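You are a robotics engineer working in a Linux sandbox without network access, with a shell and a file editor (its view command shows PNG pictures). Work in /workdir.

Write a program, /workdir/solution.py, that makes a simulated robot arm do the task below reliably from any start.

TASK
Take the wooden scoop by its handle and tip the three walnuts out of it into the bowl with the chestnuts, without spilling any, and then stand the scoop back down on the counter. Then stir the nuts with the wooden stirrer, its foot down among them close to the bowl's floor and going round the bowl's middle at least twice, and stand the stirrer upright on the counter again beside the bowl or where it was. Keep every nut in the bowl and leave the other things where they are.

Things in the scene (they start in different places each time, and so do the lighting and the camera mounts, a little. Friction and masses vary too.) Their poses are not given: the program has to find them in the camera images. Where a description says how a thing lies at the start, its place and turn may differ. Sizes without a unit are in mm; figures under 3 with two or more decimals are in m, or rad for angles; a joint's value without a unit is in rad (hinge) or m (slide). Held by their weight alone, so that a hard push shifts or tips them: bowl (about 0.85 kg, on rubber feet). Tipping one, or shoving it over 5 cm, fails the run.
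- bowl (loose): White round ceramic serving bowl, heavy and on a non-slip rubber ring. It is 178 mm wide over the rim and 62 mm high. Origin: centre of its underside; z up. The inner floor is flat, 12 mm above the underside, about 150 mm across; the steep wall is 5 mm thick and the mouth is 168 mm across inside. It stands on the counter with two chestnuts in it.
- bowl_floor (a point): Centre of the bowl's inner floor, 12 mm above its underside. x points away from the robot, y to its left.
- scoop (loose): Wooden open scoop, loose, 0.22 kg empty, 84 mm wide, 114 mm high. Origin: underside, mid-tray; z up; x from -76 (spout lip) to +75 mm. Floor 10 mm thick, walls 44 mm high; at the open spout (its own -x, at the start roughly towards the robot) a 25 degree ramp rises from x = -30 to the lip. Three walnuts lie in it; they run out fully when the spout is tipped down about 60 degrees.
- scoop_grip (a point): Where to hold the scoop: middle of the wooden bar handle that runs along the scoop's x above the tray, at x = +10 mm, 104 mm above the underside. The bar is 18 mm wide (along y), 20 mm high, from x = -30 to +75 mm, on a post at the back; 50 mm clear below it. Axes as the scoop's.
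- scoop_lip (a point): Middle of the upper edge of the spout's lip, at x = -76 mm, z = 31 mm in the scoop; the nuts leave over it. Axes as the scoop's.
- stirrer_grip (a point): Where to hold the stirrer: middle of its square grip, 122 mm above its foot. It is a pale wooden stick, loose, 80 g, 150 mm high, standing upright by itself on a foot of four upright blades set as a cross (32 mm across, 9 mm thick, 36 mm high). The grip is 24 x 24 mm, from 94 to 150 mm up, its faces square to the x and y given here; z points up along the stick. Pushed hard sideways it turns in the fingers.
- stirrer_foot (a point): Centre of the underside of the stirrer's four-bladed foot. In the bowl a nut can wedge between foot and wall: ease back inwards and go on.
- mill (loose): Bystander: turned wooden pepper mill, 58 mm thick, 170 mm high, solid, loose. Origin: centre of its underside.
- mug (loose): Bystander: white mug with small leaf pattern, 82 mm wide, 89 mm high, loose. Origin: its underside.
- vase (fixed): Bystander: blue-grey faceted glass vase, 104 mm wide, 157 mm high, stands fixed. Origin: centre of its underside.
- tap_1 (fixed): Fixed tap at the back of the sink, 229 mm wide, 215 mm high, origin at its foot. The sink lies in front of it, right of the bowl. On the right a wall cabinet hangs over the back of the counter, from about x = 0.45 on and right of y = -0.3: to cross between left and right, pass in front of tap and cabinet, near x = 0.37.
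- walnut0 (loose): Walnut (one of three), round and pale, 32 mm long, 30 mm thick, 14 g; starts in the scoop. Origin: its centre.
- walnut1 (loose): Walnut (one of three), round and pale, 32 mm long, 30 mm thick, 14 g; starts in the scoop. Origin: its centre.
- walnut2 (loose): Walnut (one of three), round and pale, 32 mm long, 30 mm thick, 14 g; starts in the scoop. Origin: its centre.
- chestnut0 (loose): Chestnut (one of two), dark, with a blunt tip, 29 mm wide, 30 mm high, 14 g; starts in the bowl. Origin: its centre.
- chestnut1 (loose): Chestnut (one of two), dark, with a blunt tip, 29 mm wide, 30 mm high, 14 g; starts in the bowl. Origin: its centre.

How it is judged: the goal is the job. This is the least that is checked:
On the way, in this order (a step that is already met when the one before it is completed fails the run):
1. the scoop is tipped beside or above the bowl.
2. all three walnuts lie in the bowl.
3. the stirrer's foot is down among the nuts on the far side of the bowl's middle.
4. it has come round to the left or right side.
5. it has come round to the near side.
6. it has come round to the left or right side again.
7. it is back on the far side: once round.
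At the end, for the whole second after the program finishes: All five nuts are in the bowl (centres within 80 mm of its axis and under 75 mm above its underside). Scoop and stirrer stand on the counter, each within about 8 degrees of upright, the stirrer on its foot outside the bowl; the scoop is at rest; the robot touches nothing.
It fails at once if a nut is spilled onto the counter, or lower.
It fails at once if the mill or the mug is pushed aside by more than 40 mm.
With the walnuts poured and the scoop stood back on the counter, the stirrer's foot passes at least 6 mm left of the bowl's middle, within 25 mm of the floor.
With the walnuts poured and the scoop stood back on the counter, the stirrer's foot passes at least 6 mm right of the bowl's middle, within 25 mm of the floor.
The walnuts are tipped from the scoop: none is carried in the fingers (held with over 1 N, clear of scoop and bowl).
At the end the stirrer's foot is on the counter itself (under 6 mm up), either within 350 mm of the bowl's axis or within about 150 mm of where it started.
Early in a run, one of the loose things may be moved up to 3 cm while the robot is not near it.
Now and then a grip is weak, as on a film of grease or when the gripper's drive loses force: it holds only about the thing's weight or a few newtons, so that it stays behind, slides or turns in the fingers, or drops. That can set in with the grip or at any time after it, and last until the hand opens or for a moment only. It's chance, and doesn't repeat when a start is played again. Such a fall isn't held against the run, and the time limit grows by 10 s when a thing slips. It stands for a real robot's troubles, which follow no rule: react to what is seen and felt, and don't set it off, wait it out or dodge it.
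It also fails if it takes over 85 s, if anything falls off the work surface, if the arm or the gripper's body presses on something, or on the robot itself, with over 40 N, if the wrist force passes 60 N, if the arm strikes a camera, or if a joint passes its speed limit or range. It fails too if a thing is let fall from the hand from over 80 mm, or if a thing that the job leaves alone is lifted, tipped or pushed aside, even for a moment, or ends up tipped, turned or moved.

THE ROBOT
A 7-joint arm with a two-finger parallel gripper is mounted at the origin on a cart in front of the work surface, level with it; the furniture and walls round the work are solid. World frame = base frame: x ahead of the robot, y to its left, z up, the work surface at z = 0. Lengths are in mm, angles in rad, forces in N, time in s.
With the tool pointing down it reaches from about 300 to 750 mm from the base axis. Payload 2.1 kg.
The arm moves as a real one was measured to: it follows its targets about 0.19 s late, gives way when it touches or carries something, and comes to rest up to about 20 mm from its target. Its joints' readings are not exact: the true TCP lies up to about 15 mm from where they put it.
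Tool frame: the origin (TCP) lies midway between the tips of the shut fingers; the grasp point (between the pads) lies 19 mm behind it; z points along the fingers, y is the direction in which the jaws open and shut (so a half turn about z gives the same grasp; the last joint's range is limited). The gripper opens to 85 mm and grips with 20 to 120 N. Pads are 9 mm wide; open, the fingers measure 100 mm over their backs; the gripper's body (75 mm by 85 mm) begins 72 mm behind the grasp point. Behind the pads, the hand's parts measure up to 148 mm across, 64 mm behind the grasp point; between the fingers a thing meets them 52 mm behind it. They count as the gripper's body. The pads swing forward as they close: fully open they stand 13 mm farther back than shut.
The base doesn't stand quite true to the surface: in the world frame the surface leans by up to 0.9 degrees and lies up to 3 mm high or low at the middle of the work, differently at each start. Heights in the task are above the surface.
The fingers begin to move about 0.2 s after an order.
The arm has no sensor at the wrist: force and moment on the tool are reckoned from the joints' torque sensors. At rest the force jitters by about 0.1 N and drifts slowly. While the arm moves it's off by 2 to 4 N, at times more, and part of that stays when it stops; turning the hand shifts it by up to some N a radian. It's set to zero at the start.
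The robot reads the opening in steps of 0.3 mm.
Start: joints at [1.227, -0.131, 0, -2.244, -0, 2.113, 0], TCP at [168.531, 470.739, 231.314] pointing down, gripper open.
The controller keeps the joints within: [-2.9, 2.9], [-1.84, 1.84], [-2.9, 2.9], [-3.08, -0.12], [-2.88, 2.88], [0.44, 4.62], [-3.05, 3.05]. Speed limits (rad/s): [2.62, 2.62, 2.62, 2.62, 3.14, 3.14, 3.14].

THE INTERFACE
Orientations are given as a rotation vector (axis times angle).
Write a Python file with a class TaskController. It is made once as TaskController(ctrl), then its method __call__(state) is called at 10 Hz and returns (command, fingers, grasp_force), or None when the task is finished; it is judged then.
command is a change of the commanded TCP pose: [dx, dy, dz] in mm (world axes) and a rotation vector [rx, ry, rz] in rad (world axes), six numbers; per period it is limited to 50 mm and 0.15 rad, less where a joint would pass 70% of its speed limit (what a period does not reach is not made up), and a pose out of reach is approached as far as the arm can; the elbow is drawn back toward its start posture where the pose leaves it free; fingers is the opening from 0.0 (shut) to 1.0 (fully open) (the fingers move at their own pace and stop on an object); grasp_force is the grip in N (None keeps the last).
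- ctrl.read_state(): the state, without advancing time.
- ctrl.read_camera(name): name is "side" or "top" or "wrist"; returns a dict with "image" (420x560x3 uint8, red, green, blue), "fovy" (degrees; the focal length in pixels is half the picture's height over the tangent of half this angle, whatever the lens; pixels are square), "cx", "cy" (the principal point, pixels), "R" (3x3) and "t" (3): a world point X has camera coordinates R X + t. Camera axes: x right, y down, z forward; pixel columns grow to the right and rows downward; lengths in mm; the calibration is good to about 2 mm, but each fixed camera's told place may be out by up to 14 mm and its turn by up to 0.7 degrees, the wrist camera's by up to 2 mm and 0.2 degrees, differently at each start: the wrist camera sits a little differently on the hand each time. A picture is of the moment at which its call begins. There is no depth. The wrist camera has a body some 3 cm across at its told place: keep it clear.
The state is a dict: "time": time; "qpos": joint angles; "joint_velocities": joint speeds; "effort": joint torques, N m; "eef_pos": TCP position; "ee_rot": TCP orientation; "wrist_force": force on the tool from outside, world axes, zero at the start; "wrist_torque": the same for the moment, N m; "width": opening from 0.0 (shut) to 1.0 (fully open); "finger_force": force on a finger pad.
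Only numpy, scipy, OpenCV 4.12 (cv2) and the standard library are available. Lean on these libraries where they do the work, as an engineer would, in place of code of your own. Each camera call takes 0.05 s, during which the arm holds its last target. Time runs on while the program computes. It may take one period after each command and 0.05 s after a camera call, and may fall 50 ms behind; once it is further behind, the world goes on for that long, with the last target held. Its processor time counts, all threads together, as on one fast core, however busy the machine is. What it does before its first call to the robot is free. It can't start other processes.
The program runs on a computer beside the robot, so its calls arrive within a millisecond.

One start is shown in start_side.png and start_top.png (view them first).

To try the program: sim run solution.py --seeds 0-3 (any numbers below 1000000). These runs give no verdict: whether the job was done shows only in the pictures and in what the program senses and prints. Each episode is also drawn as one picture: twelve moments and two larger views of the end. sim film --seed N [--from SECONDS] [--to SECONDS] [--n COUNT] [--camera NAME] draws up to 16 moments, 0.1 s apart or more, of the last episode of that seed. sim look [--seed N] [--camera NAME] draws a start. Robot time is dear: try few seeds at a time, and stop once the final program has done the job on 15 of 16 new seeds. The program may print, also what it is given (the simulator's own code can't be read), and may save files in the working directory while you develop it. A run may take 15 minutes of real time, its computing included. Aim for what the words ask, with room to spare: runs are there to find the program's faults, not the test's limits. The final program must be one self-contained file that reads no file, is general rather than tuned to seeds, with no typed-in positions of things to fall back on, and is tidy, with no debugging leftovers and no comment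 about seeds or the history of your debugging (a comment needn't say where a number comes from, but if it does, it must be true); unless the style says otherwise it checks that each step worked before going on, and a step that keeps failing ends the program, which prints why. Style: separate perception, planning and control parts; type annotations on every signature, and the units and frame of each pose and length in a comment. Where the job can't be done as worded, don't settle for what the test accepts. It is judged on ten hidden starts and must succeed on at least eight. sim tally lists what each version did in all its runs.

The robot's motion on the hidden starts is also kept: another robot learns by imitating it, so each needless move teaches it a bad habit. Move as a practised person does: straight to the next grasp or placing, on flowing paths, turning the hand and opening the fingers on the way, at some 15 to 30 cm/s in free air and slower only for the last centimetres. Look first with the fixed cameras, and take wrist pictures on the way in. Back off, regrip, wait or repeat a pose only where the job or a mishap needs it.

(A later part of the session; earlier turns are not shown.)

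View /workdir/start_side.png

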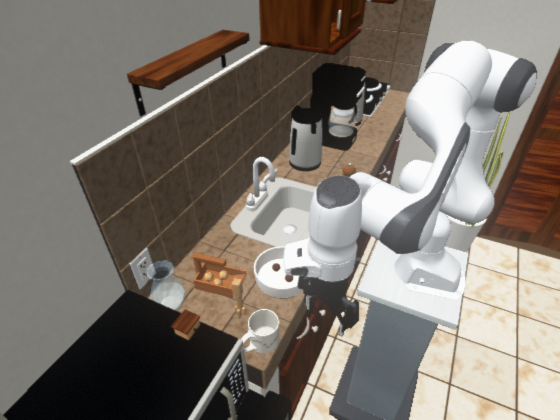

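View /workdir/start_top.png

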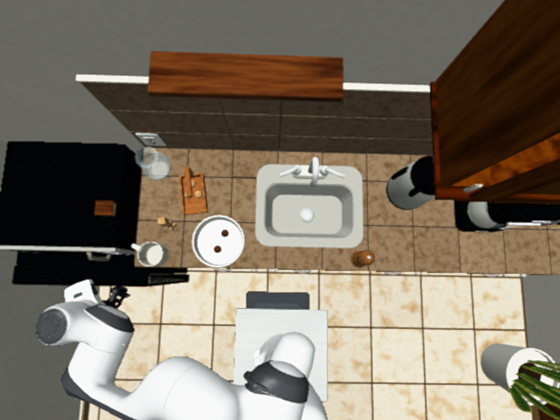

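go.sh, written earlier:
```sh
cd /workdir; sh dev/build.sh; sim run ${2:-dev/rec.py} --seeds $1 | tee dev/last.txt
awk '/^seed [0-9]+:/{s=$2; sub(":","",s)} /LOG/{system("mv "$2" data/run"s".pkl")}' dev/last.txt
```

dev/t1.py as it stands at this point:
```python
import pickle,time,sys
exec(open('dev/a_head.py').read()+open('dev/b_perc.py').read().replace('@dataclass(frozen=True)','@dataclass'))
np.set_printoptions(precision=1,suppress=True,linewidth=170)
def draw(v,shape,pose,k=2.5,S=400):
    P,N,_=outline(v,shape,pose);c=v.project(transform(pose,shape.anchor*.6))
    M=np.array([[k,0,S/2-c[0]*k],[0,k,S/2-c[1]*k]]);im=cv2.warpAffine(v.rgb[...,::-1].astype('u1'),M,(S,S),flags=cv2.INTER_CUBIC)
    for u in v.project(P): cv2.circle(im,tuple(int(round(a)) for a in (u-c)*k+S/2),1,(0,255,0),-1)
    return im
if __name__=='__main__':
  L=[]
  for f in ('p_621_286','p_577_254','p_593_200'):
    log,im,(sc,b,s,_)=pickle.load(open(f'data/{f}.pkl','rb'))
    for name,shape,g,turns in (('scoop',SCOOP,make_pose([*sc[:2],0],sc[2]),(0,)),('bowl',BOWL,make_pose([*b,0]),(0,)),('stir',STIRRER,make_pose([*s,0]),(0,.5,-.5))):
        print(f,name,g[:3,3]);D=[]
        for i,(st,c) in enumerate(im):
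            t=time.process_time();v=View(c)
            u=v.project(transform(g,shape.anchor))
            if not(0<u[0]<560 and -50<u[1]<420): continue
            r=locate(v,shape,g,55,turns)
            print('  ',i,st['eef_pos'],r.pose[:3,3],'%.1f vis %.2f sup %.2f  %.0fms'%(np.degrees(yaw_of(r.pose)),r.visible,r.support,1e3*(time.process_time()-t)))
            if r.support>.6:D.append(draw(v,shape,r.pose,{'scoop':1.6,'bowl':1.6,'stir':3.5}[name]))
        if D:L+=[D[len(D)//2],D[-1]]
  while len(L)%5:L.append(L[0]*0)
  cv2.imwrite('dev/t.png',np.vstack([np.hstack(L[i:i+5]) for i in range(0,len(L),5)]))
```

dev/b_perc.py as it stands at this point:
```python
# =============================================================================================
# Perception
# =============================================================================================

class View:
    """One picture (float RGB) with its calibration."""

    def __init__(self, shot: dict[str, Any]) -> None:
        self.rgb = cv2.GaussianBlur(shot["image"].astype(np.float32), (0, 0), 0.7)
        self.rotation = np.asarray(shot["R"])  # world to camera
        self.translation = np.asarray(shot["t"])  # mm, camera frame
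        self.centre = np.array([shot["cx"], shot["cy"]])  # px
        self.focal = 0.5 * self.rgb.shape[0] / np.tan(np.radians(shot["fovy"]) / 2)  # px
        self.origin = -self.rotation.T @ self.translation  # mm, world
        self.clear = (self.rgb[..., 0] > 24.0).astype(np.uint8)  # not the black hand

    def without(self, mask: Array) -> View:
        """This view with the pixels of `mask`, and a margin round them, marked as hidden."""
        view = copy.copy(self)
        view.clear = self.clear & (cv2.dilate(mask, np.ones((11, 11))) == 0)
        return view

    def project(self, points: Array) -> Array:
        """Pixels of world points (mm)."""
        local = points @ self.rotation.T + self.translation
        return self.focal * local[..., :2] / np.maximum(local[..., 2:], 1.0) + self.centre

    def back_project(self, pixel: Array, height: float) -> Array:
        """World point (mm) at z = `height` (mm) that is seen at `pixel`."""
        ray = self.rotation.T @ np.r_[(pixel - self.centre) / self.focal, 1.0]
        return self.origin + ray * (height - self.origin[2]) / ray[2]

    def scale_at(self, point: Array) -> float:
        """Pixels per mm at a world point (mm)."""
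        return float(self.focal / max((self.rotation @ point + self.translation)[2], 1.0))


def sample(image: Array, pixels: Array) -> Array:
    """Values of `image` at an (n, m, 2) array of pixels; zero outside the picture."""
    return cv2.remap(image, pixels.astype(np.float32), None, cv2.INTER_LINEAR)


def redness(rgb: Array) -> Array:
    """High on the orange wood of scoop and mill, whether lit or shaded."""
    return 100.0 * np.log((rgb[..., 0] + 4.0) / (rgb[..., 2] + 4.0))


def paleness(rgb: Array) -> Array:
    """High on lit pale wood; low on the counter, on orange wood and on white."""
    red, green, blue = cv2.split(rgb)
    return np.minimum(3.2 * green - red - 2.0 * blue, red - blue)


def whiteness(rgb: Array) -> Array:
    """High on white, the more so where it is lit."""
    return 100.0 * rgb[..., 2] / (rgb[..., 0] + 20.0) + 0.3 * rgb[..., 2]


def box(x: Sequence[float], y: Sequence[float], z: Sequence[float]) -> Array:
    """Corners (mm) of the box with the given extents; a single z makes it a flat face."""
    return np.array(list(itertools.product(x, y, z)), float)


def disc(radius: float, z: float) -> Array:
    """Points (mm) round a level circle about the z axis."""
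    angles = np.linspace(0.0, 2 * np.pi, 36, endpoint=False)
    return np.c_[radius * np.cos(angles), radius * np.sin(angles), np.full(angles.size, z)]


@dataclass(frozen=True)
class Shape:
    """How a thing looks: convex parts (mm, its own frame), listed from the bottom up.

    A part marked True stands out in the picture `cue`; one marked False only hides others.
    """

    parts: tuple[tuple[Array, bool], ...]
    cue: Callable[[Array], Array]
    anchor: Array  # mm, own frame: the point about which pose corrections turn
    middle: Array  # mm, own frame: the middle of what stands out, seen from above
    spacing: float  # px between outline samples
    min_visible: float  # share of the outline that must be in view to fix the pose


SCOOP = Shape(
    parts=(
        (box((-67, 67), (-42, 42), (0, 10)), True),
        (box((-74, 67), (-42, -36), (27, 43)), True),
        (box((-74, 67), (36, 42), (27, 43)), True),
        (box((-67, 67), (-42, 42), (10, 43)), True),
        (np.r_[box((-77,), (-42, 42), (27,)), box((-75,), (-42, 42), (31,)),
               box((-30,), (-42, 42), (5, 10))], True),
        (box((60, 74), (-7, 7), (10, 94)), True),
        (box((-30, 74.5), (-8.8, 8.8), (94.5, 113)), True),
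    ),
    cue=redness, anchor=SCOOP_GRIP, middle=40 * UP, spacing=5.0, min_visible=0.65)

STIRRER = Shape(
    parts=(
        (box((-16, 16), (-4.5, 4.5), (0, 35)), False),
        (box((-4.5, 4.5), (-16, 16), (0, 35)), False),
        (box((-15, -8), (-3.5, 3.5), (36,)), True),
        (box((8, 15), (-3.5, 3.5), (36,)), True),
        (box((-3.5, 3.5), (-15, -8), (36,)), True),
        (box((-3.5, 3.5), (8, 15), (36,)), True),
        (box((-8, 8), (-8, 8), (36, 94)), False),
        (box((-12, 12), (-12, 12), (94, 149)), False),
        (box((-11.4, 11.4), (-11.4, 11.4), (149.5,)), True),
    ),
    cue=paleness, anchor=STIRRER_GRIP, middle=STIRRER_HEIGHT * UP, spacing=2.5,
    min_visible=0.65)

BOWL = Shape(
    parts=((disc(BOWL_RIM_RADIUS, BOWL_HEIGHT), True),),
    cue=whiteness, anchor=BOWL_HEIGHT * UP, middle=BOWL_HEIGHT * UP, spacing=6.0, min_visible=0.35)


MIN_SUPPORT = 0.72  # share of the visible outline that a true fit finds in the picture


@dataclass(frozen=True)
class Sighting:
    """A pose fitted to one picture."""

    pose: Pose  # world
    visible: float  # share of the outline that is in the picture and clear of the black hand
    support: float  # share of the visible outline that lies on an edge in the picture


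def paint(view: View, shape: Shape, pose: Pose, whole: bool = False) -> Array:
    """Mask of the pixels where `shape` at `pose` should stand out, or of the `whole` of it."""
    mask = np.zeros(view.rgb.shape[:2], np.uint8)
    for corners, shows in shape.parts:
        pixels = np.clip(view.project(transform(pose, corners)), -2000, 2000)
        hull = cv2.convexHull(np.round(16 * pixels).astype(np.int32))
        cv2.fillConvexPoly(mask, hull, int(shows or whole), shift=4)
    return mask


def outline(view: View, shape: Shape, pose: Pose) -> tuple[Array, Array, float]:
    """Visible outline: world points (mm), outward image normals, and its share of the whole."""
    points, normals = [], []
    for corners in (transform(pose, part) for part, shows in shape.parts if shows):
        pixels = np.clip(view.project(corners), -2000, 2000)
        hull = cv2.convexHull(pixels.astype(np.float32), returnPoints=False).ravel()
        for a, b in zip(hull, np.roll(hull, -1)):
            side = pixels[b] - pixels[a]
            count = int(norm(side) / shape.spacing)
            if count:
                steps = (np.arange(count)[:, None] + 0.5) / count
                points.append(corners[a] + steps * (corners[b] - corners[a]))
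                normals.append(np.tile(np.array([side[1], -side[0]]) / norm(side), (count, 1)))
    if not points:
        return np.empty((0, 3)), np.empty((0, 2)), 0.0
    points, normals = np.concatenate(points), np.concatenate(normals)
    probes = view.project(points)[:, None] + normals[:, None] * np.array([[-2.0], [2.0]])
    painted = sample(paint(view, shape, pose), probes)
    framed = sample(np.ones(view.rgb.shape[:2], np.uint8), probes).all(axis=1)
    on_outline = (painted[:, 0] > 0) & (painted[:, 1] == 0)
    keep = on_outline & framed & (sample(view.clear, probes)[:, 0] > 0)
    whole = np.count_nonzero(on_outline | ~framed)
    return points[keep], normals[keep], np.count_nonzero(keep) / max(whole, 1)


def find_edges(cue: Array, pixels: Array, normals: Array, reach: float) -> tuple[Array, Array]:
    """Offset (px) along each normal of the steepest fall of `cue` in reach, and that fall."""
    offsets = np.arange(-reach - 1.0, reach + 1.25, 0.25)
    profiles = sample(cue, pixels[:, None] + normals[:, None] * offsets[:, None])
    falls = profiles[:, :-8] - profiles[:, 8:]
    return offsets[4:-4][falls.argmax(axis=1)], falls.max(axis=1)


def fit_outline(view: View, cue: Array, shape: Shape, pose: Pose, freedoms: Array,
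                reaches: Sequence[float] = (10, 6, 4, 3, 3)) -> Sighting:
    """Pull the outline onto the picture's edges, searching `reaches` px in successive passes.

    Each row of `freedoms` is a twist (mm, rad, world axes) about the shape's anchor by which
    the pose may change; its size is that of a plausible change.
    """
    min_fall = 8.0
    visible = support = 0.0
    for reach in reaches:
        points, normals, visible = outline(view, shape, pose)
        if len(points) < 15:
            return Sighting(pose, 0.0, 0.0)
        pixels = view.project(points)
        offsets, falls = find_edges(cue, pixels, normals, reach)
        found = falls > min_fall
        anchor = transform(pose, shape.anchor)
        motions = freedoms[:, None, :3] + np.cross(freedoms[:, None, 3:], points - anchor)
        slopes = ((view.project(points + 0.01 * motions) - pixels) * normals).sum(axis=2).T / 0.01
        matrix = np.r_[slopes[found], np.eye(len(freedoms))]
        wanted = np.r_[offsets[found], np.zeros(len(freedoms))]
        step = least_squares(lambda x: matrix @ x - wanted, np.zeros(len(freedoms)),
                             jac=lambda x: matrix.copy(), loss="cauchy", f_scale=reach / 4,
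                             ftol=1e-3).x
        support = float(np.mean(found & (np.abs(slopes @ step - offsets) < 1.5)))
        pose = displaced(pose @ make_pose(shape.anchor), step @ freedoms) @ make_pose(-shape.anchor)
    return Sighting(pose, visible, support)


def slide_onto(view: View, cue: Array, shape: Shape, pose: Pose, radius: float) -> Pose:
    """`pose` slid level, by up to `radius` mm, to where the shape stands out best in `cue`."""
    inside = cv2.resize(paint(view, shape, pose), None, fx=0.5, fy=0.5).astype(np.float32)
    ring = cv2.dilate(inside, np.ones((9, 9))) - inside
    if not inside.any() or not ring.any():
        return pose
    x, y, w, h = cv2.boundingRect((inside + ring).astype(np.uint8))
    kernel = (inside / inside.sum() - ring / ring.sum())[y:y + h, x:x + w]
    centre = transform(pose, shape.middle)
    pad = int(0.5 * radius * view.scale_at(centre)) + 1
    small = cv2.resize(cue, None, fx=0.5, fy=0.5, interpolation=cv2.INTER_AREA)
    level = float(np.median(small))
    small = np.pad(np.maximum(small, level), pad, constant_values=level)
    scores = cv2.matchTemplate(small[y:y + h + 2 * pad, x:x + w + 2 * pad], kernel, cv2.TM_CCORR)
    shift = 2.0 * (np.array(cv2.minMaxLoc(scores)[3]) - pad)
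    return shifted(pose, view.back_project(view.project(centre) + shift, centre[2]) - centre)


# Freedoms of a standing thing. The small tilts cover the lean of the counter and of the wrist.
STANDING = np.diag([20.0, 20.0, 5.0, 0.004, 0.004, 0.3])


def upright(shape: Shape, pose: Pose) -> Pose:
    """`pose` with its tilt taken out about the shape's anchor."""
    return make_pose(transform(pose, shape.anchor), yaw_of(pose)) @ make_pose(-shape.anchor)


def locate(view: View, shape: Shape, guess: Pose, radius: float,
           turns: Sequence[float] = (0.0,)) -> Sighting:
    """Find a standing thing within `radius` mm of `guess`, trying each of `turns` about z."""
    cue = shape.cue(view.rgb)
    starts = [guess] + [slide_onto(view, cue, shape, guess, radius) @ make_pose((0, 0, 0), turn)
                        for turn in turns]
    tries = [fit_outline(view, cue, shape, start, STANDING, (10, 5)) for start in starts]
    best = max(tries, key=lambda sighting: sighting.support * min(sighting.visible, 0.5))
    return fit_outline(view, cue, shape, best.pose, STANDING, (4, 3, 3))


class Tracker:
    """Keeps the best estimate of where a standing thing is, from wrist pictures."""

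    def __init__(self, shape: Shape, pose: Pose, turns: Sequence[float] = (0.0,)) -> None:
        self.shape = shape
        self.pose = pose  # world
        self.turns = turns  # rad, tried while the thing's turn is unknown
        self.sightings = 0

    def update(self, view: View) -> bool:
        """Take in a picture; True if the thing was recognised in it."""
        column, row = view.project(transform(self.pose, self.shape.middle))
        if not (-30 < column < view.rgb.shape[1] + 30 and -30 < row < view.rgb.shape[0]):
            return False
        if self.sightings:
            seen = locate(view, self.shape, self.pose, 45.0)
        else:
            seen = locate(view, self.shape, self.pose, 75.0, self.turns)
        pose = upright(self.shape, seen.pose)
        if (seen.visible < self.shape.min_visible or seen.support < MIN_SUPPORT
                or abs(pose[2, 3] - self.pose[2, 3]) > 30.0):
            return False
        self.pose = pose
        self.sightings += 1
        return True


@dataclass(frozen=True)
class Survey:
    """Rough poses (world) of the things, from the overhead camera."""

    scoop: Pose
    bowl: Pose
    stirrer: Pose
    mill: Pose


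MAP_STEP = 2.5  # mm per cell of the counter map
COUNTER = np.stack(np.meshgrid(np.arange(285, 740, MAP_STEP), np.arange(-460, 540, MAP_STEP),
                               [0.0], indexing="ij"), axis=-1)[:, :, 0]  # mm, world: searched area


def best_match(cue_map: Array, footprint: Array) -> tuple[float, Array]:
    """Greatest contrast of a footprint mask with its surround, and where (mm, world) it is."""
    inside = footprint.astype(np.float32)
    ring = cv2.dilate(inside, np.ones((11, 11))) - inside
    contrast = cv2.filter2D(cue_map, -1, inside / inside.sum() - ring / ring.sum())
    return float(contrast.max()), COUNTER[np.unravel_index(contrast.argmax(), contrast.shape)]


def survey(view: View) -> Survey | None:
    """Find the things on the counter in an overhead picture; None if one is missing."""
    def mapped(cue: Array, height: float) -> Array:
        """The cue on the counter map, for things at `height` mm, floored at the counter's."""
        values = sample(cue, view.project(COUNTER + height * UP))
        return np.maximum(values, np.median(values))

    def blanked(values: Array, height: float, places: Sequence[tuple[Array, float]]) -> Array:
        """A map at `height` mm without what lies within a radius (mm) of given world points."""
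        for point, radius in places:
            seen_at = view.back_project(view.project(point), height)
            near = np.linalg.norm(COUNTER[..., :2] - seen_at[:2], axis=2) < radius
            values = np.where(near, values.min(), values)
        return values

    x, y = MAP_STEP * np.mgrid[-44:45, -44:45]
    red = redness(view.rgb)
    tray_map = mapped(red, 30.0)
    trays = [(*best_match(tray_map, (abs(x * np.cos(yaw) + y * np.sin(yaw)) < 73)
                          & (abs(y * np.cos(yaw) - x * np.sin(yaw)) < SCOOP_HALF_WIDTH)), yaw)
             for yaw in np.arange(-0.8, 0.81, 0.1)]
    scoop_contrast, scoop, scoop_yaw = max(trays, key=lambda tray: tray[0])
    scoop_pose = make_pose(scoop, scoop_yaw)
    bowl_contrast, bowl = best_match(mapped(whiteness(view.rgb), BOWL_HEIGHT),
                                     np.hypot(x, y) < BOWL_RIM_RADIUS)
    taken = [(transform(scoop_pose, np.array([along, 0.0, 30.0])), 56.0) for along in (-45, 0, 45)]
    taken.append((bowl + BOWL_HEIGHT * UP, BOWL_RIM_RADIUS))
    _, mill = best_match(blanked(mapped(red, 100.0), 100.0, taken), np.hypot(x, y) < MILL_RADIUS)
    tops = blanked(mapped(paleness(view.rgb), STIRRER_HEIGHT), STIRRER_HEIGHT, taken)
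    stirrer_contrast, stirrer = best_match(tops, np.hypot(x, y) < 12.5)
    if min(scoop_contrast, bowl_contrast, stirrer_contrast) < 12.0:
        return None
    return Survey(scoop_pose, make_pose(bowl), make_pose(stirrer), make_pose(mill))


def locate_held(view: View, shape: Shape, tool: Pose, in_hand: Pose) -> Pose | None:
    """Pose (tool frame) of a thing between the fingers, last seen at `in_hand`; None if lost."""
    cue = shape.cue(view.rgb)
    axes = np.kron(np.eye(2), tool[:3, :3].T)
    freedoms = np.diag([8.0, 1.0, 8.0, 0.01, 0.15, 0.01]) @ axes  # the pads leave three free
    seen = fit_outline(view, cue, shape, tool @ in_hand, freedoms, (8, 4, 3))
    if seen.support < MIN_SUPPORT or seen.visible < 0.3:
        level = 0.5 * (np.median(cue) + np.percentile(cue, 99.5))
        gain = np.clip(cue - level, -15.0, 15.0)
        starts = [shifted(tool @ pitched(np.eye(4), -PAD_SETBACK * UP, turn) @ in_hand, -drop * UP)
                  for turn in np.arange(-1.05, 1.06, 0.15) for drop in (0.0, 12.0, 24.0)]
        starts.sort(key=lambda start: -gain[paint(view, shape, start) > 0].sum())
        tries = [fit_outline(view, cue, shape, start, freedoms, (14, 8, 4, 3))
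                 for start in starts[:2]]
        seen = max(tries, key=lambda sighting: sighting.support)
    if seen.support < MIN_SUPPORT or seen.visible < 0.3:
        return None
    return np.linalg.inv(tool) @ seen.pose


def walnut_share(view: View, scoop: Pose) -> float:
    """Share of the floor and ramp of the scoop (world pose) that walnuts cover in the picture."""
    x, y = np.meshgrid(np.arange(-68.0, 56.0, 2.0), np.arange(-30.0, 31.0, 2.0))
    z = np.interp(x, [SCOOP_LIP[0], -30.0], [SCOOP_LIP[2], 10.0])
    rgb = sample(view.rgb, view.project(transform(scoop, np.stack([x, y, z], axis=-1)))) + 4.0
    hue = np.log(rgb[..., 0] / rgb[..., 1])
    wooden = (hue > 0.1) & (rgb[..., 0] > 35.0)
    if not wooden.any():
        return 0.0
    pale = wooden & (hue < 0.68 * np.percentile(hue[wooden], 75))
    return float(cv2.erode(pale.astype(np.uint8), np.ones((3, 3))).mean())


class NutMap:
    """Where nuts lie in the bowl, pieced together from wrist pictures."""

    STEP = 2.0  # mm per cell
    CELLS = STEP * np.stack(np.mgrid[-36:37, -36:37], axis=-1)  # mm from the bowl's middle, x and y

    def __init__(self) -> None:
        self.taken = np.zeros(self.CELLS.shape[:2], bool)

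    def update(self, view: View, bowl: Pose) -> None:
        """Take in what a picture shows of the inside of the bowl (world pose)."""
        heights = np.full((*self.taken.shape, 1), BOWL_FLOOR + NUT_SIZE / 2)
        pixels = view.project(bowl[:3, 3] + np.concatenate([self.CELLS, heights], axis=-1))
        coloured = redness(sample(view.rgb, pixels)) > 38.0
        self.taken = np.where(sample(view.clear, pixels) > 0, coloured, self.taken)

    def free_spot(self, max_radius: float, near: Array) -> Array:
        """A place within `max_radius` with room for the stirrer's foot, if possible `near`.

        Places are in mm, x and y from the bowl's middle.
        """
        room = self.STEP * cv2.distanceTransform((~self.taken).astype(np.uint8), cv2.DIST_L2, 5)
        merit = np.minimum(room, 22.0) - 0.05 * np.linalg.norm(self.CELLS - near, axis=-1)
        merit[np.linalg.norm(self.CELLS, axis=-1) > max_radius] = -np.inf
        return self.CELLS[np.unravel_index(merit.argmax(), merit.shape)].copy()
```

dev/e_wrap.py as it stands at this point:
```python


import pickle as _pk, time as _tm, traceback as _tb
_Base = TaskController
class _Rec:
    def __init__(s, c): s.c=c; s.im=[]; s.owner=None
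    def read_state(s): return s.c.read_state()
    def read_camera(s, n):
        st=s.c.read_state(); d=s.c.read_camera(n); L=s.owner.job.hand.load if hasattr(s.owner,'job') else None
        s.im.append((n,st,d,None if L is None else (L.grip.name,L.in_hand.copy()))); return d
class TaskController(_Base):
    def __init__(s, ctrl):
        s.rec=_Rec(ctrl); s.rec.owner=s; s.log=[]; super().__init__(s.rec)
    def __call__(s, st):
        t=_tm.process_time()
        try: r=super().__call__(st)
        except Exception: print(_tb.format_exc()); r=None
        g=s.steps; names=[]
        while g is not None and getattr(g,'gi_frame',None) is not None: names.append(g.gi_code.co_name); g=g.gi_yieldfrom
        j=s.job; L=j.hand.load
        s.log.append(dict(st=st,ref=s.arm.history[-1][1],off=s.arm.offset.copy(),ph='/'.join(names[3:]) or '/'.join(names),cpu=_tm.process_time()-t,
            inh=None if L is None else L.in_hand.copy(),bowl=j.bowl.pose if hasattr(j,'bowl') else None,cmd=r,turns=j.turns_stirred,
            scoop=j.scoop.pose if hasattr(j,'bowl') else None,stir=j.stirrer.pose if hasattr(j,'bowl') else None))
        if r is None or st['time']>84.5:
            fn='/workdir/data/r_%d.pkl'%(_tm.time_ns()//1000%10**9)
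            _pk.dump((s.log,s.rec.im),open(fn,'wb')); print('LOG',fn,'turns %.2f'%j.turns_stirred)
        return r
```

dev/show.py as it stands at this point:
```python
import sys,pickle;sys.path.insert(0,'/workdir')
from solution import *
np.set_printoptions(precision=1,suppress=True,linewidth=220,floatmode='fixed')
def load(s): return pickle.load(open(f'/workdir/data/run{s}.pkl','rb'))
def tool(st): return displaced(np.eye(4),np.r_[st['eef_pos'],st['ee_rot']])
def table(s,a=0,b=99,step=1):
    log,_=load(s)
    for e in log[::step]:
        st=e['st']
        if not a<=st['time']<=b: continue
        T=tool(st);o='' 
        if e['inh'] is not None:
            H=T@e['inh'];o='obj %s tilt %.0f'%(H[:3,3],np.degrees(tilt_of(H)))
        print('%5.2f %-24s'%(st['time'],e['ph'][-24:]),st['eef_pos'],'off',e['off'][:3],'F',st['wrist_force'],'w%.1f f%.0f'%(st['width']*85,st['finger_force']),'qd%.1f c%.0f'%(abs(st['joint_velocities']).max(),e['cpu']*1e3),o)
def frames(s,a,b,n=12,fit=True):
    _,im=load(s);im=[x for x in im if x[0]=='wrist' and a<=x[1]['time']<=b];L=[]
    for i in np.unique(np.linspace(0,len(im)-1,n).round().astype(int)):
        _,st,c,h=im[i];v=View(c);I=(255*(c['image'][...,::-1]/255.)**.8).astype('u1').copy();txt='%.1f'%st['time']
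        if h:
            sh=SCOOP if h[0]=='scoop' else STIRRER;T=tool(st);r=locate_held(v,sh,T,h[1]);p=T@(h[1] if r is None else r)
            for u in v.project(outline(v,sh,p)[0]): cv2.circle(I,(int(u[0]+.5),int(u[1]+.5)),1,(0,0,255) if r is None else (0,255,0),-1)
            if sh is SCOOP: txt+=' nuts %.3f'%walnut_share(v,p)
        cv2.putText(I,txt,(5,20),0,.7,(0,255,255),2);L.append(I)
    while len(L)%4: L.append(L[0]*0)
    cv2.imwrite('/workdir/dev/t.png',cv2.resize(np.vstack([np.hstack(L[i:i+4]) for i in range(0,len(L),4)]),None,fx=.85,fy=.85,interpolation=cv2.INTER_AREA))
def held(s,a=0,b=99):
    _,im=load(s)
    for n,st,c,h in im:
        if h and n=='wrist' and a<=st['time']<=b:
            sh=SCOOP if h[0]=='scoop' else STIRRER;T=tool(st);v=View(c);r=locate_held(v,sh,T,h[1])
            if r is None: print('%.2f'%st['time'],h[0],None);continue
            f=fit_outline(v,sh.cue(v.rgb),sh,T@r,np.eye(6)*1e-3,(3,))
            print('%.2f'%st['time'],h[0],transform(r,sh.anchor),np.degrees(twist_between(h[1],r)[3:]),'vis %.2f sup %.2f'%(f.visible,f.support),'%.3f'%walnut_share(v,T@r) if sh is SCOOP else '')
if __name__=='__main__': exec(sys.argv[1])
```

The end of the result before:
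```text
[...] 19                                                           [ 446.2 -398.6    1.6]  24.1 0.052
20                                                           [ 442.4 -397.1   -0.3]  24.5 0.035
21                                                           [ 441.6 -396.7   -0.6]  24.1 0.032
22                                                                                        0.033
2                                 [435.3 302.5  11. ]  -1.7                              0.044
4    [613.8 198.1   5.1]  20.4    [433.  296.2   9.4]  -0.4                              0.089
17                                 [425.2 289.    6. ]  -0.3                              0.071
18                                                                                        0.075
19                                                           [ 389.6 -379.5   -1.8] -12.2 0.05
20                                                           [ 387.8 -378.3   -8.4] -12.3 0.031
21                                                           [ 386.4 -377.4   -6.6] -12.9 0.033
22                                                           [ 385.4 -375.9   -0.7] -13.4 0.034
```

```bash
cd /workdir; python3 - <<'E'
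s=open('dev/b_perc.py').read()
s=s.replace("seen.support < MIN_SUPPORT or seen.visible < 0.3","seen.support < MIN_HELD_SUPPORT or seen.visible < 0.3")
s=s.replace("finds in the picture\n\n\n@dataclass(frozen=True)\nclass Sighting","finds in the picture\nMIN_HELD_SUPPORT = 0.62  # the same for a held thing, which the pads partly hide\n\n\n@dataclass(frozen=True)\nclass Sighting")
open('dev/b_perc.py','w').write(s)
E
sh dev/go.sh 1-4
```

```text
seed 1: stopped at 33.05 s: the program stopped with an error, or used up its computing time (33.05 s, 0.05 s of it while the program computed)
  peaks (forces smoothed over 0.04 s; joint_speed as a share of its limit): {'wrist_N': 6.8, 'joint_speed': 0.53}
  printed:
    Traceback (most recent call last):
      File "/workdir/dev/rec.py", line 1168, in __call__
        _pk.dump((s.log,s.rec.im),open(fn,'wb')); print('LOG',fn,'turns %.2f'%j.turns_stirred)
        ~~~~~~~~^^^^^^^^^^^^^^^^^^^^^^^^^^^^^^^^
    OSError: [Errno 27] File too large
seed 2: stopped at 29.55 s: the program stopped with an error, or used up its computing time (29.55 s)
  peaks (forces smoothed over 0.04 s; joint_speed as a share of its limit): {'wrist_N': 3.99, 'joint_speed': 0.49}
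  printed:
    Traceback (most recent call last):
      File "/workdir/dev/rec.py", line 1168, in __call__
        _pk.dump((s.log,s.rec.im),open(fn,'wb')); print('LOG',fn,'turns %.2f'%j.turns_stirred)
        ~~~~~~~~^^^^^^^^^^^^^^^^^^^^^^^^^^^^^^^^
    OSError: [Errno 27] File too large
seed 3: stopped at 28.15 s: the program stopped with an error, or used up its computing time (28.15 s, 0.05 s of it while the program computed)
  peaks (forces smoothed over 0.04 s; joint_speed as a share of its limit): {'wrist_N': 4.5, 'joint_speed': 0.47}
  printed:
    Traceback (most recent call last):
      File "/workdir/dev/rec.py", line 1168, in __call__
        _pk.dump((s.log,s.rec.im),open(fn,'wb')); print('LOG',fn,'turns %.2f'%j.turns_stirred)
        ~~~~~~~~^^^^^^^^^^^^^^^^^^^^^^^^^^^^^^^^
    OSError: [Errno 27] File too large
seed 4: stopped at 33.00 s: the program stopped with an error, or used up its computing time (33.0 s)
  peaks (forces smoothed over 0.04 s; joint_speed as a share of its limit): {'wrist_N': 6.46, 'joint_speed': 0.47}
  printed:
    Traceback (most recent call last):
      File "/workdir/dev/rec.py", line 1168, in __call__
        _pk.dump((s.log,s.rec.im),open(fn,'wb')); print('LOG',fn,'turns %.2f'%j.turns_stirred)
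        ~~~~~~~~^^^^^^^^^^^^^^^^^^^^^^^^^^^^^^^^
    OSError: [Errno 27] File too large
seed 1 drawn, picture: /workdir/pics/film_20_1.png
seed 2 drawn, picture: /workdir/pics/film_20_2.png
seed 3 drawn, picture: /workdir/pics/film_20_3.png
seed 4 drawn, picture: /workdir/pics/film_20_4.png
4 run
sh: -c: line 1: syntax error near unexpected token `('
sh: -c: line 1: `mv print('LOG',fn,'turns data/run1.pkl'
sh: -c: line 1: syntax error near unexpected token `('
sh: -c: line 1: `mv print('LOG',fn,'turns data/run2.pkl'
sh: -c: line 1: syntax error near unexpected token `('
sh: -c: line 1: `mv print('LOG',fn,'turns data/run3.pkl'
sh: -c: line 1: syntax error near unexpected token `('
sh: -c: line 1: `mv print('LOG',fn,'turns data/run4.pkl'
```

```bash
cd /workdir; ls -la data/r_*; rm data/r_*; python3 - <<'E'
s=open('dev/e_wrap.py').read()
s=s.replace("s.im.append((n,st,d,","s.im.append((n,st,dict(d,image=cv2.imencode('.jpg',d['image'],[1,96,cv2.IMWRITE_JPEG_SAMPLING_FACTOR,cv2.IMWRITE_JPEG_SAMPLING_FACTOR_444])[1]),")
open('dev/e_wrap.py','w').write(s)
s=open('dev/show.py').read()
s=s.replace("def load(s): return pickle.load(open(f'/workdir/data/run{s}.pkl','rb'))","""def load(s):
    log,im=pickle.load(open(f'/workdir/data/run{s}.pkl','rb'))
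    for x in im:
        if x[2]['image'].ndim<3: x[2]['image']=cv2.imdecode(x[2]['image'],1)
    return log,im""")
open('dev/show.py','w').write(s)
E
sed -i 's#/LOG/#/^ *LOG/#' dev/go.sh
cat > dev/ends.py <<'E'
import sys,glob,cv2,numpy as np,os
L=[]
for s in sys.argv[1:]:
    f=max(glob.glob(f'/workdir/pics/film_*_{s}.png'),key=os.path.getmtime);im=cv2.imread(f)[675:]
    a=cv2.resize(im[:,:600],(400,300),interpolation=cv2.INTER_AREA);b=cv2.resize(im[130:310,720:1080],(600,300),interpolation=cv2.INTER_CUBIC)
    c=np.hstack([a,b]);cv2.putText(c,s,(405,25),0,.9,(0,255,255),2);L.append(c)
if len(L)%2:L.append(L[0]*0)
cv2.imwrite('/workdir/dev/s.png',np.vstack([np.hstack(L[i:i+2]) for i in range(0,len(L),2)]))
E
python3 dev/ends.py 1 2 3 4
```

View /workdir/dev/s.png

View /workdir/pics/film_20_1.png

```text
-rw-r--r-- 1 agent agent 67108864 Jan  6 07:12 data/r_539876889.pkl
-rw-r--r-- 1 agent agent 67108864 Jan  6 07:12 data/r_546939347.pkl
-rw-r--r-- 1 agent agent 67108864 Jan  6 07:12 data/r_547360138.pkl
-rw-r--r-- 1 agent agent 67108864 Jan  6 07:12 data/r_559750900.pkl
```

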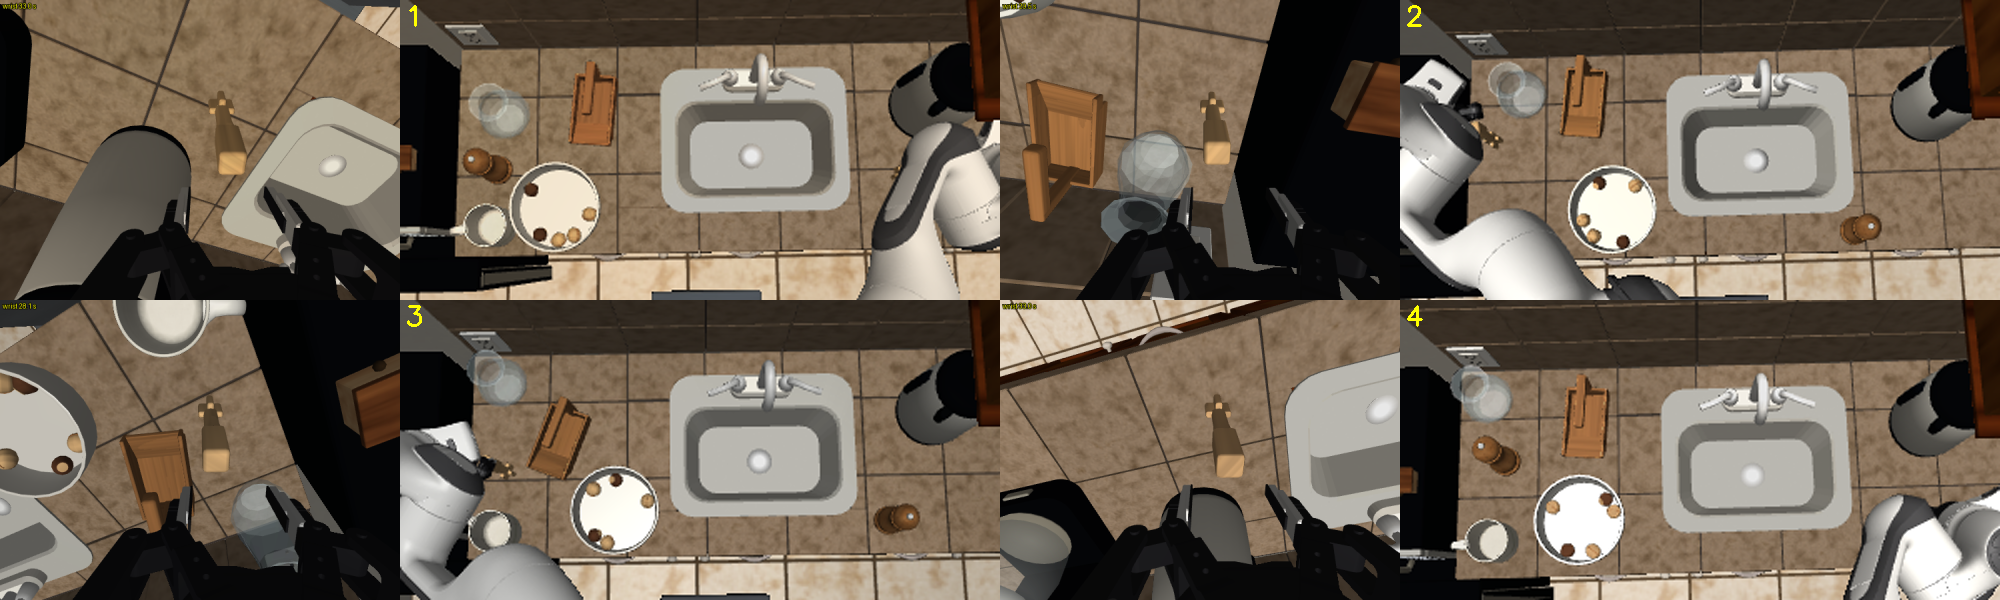

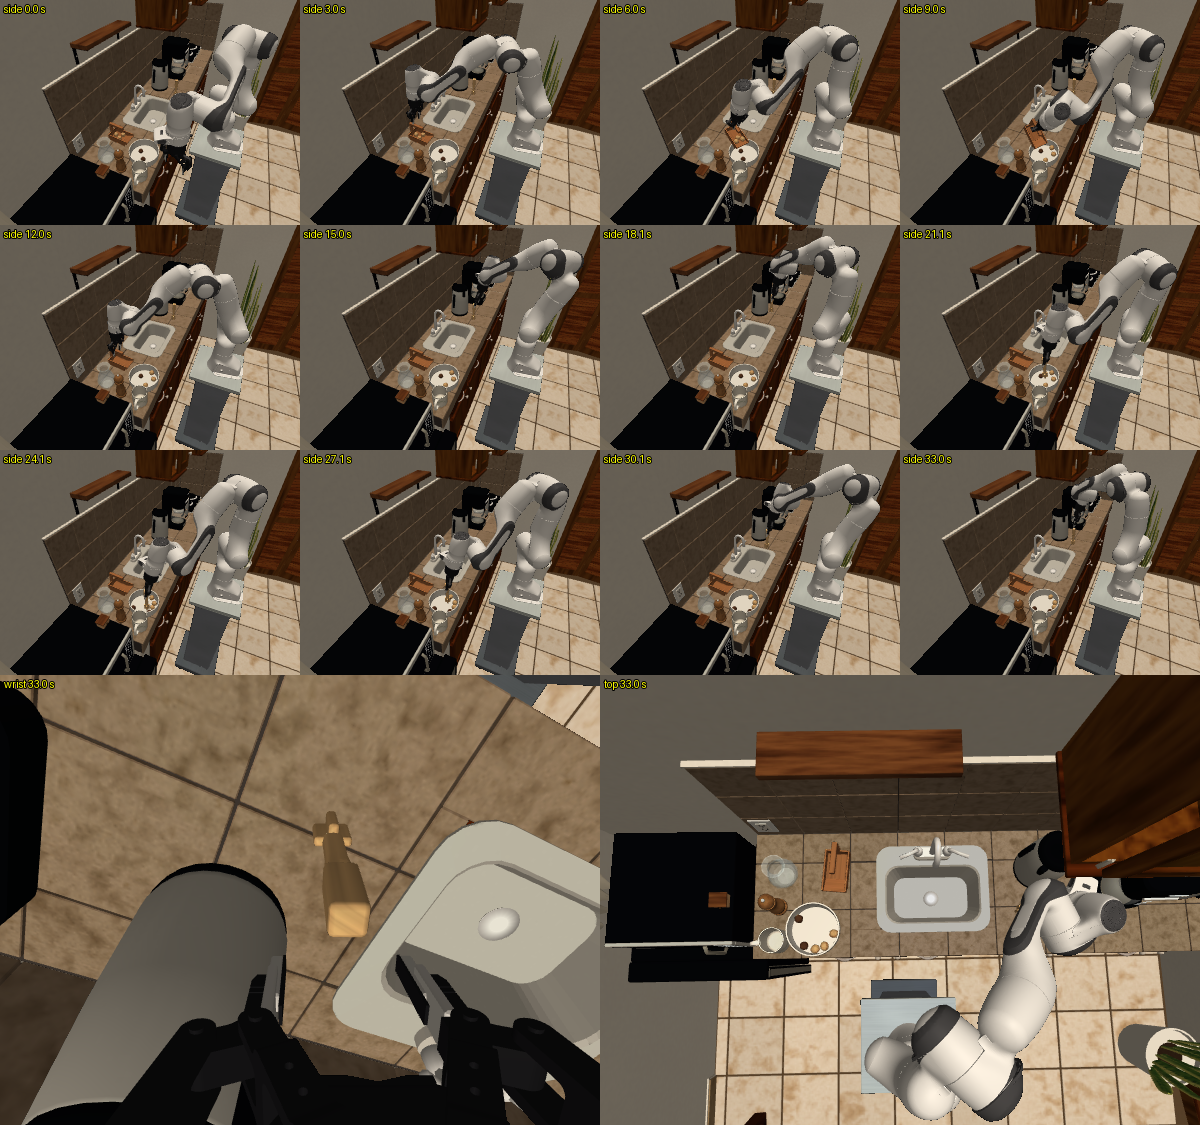

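```bash
cd /workdir; sh dev/go.sh 5-12; python3 dev/ends.py 5 6 7 8 9 10 11 12
```

View /workdir/dev/s.png

```text
seed 5: ran (29.89 s, 0.34 s of it while the program computed)
  peaks (forces smoothed over 0.04 s; joint_speed as a share of its limit): {'wrist_N': 4.16, 'joint_speed': 0.43}
  printed:
    LOG /workdir/data/r_662405538.pkl turns 2.31
seed 6: ran (29.82 s, 0.22 s of it while the program computed)
  peaks (forces smoothed over 0.04 s; joint_speed as a share of its limit): {'wrist_N': 4.51, 'joint_speed': 0.44}
  printed:
    LOG /workdir/data/r_664761456.pkl turns 2.33
seed 7: ran (33.65 s, 0.05 s of it while the program computed)
  peaks (forces smoothed over 0.04 s; joint_speed as a share of its limit): {'wrist_N': 7.39, 'joint_speed': 0.51}
  printed:
    LOG /workdir/data/r_678753627.pkl turns 2.32
seed 8: ran (28.3 s, 0.2 s of it while the program computed)
  peaks (forces smoothed over 0.04 s; joint_speed as a share of its limit): {'wrist_N': 4.2, 'joint_speed': 0.47}
  printed:
    LOG /workdir/data/r_682305574.pkl turns 2.31
seed 9: ran (29.91 s, 0.06 s of it while the program computed)
  peaks (forces smoothed over 0.04 s; joint_speed as a share of its limit): {'wrist_N': 4.52, 'joint_speed': 0.48}
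  printed:
    LOG /workdir/data/r_752012468.pkl turns 2.31
seed 10: ran (34.85 s, 0.05 s of it while the program computed)
  peaks (forces smoothed over 0.04 s; joint_speed as a share of its limit): {'wrist_N': 6.74, 'joint_speed': 0.49}
  printed:
    LOG /workdir/data/r_744328896.pkl turns 2.33
seed 11: ran (35.78 s, 0.33 s of it while the program computed)
  peaks (forces smoothed over 0.04 s; joint_speed as a share of its limit): {'wrist_N': 6.29, 'joint_speed': 0.5}
  printed:
    LOG /workdir/data/r_782487550.pkl turns 2.33
seed 12: ran (33.71 s, 0.21 s of it while the program computed)
  peaks (forces smoothed over 0.04 s; joint_speed as a share of its limit): {'wrist_N': 6.55, 'joint_speed': 0.44}
  printed:
    LOG /workdir/data/r_763916631.pkl turns 2.34
seed 5 drawn, picture: /workdir/pics/film_28_5.png
seed 6 drawn, picture: /workdir/pics/film_28_6.png
seed 7 drawn, picture: /workdir/pics/film_28_7.png
seed 8 drawn, picture: /workdir/pics/film_28_8.png
seed 9 drawn, picture: /workdir/pics/film_28_9.png
seed 10 drawn, picture: /workdir/pics/film_28_10.png
seed 11 drawn, picture: /workdir/pics/film_28_11.png
seed 12 drawn, picture: /workdir/pics/film_28_12.png
8 run
```

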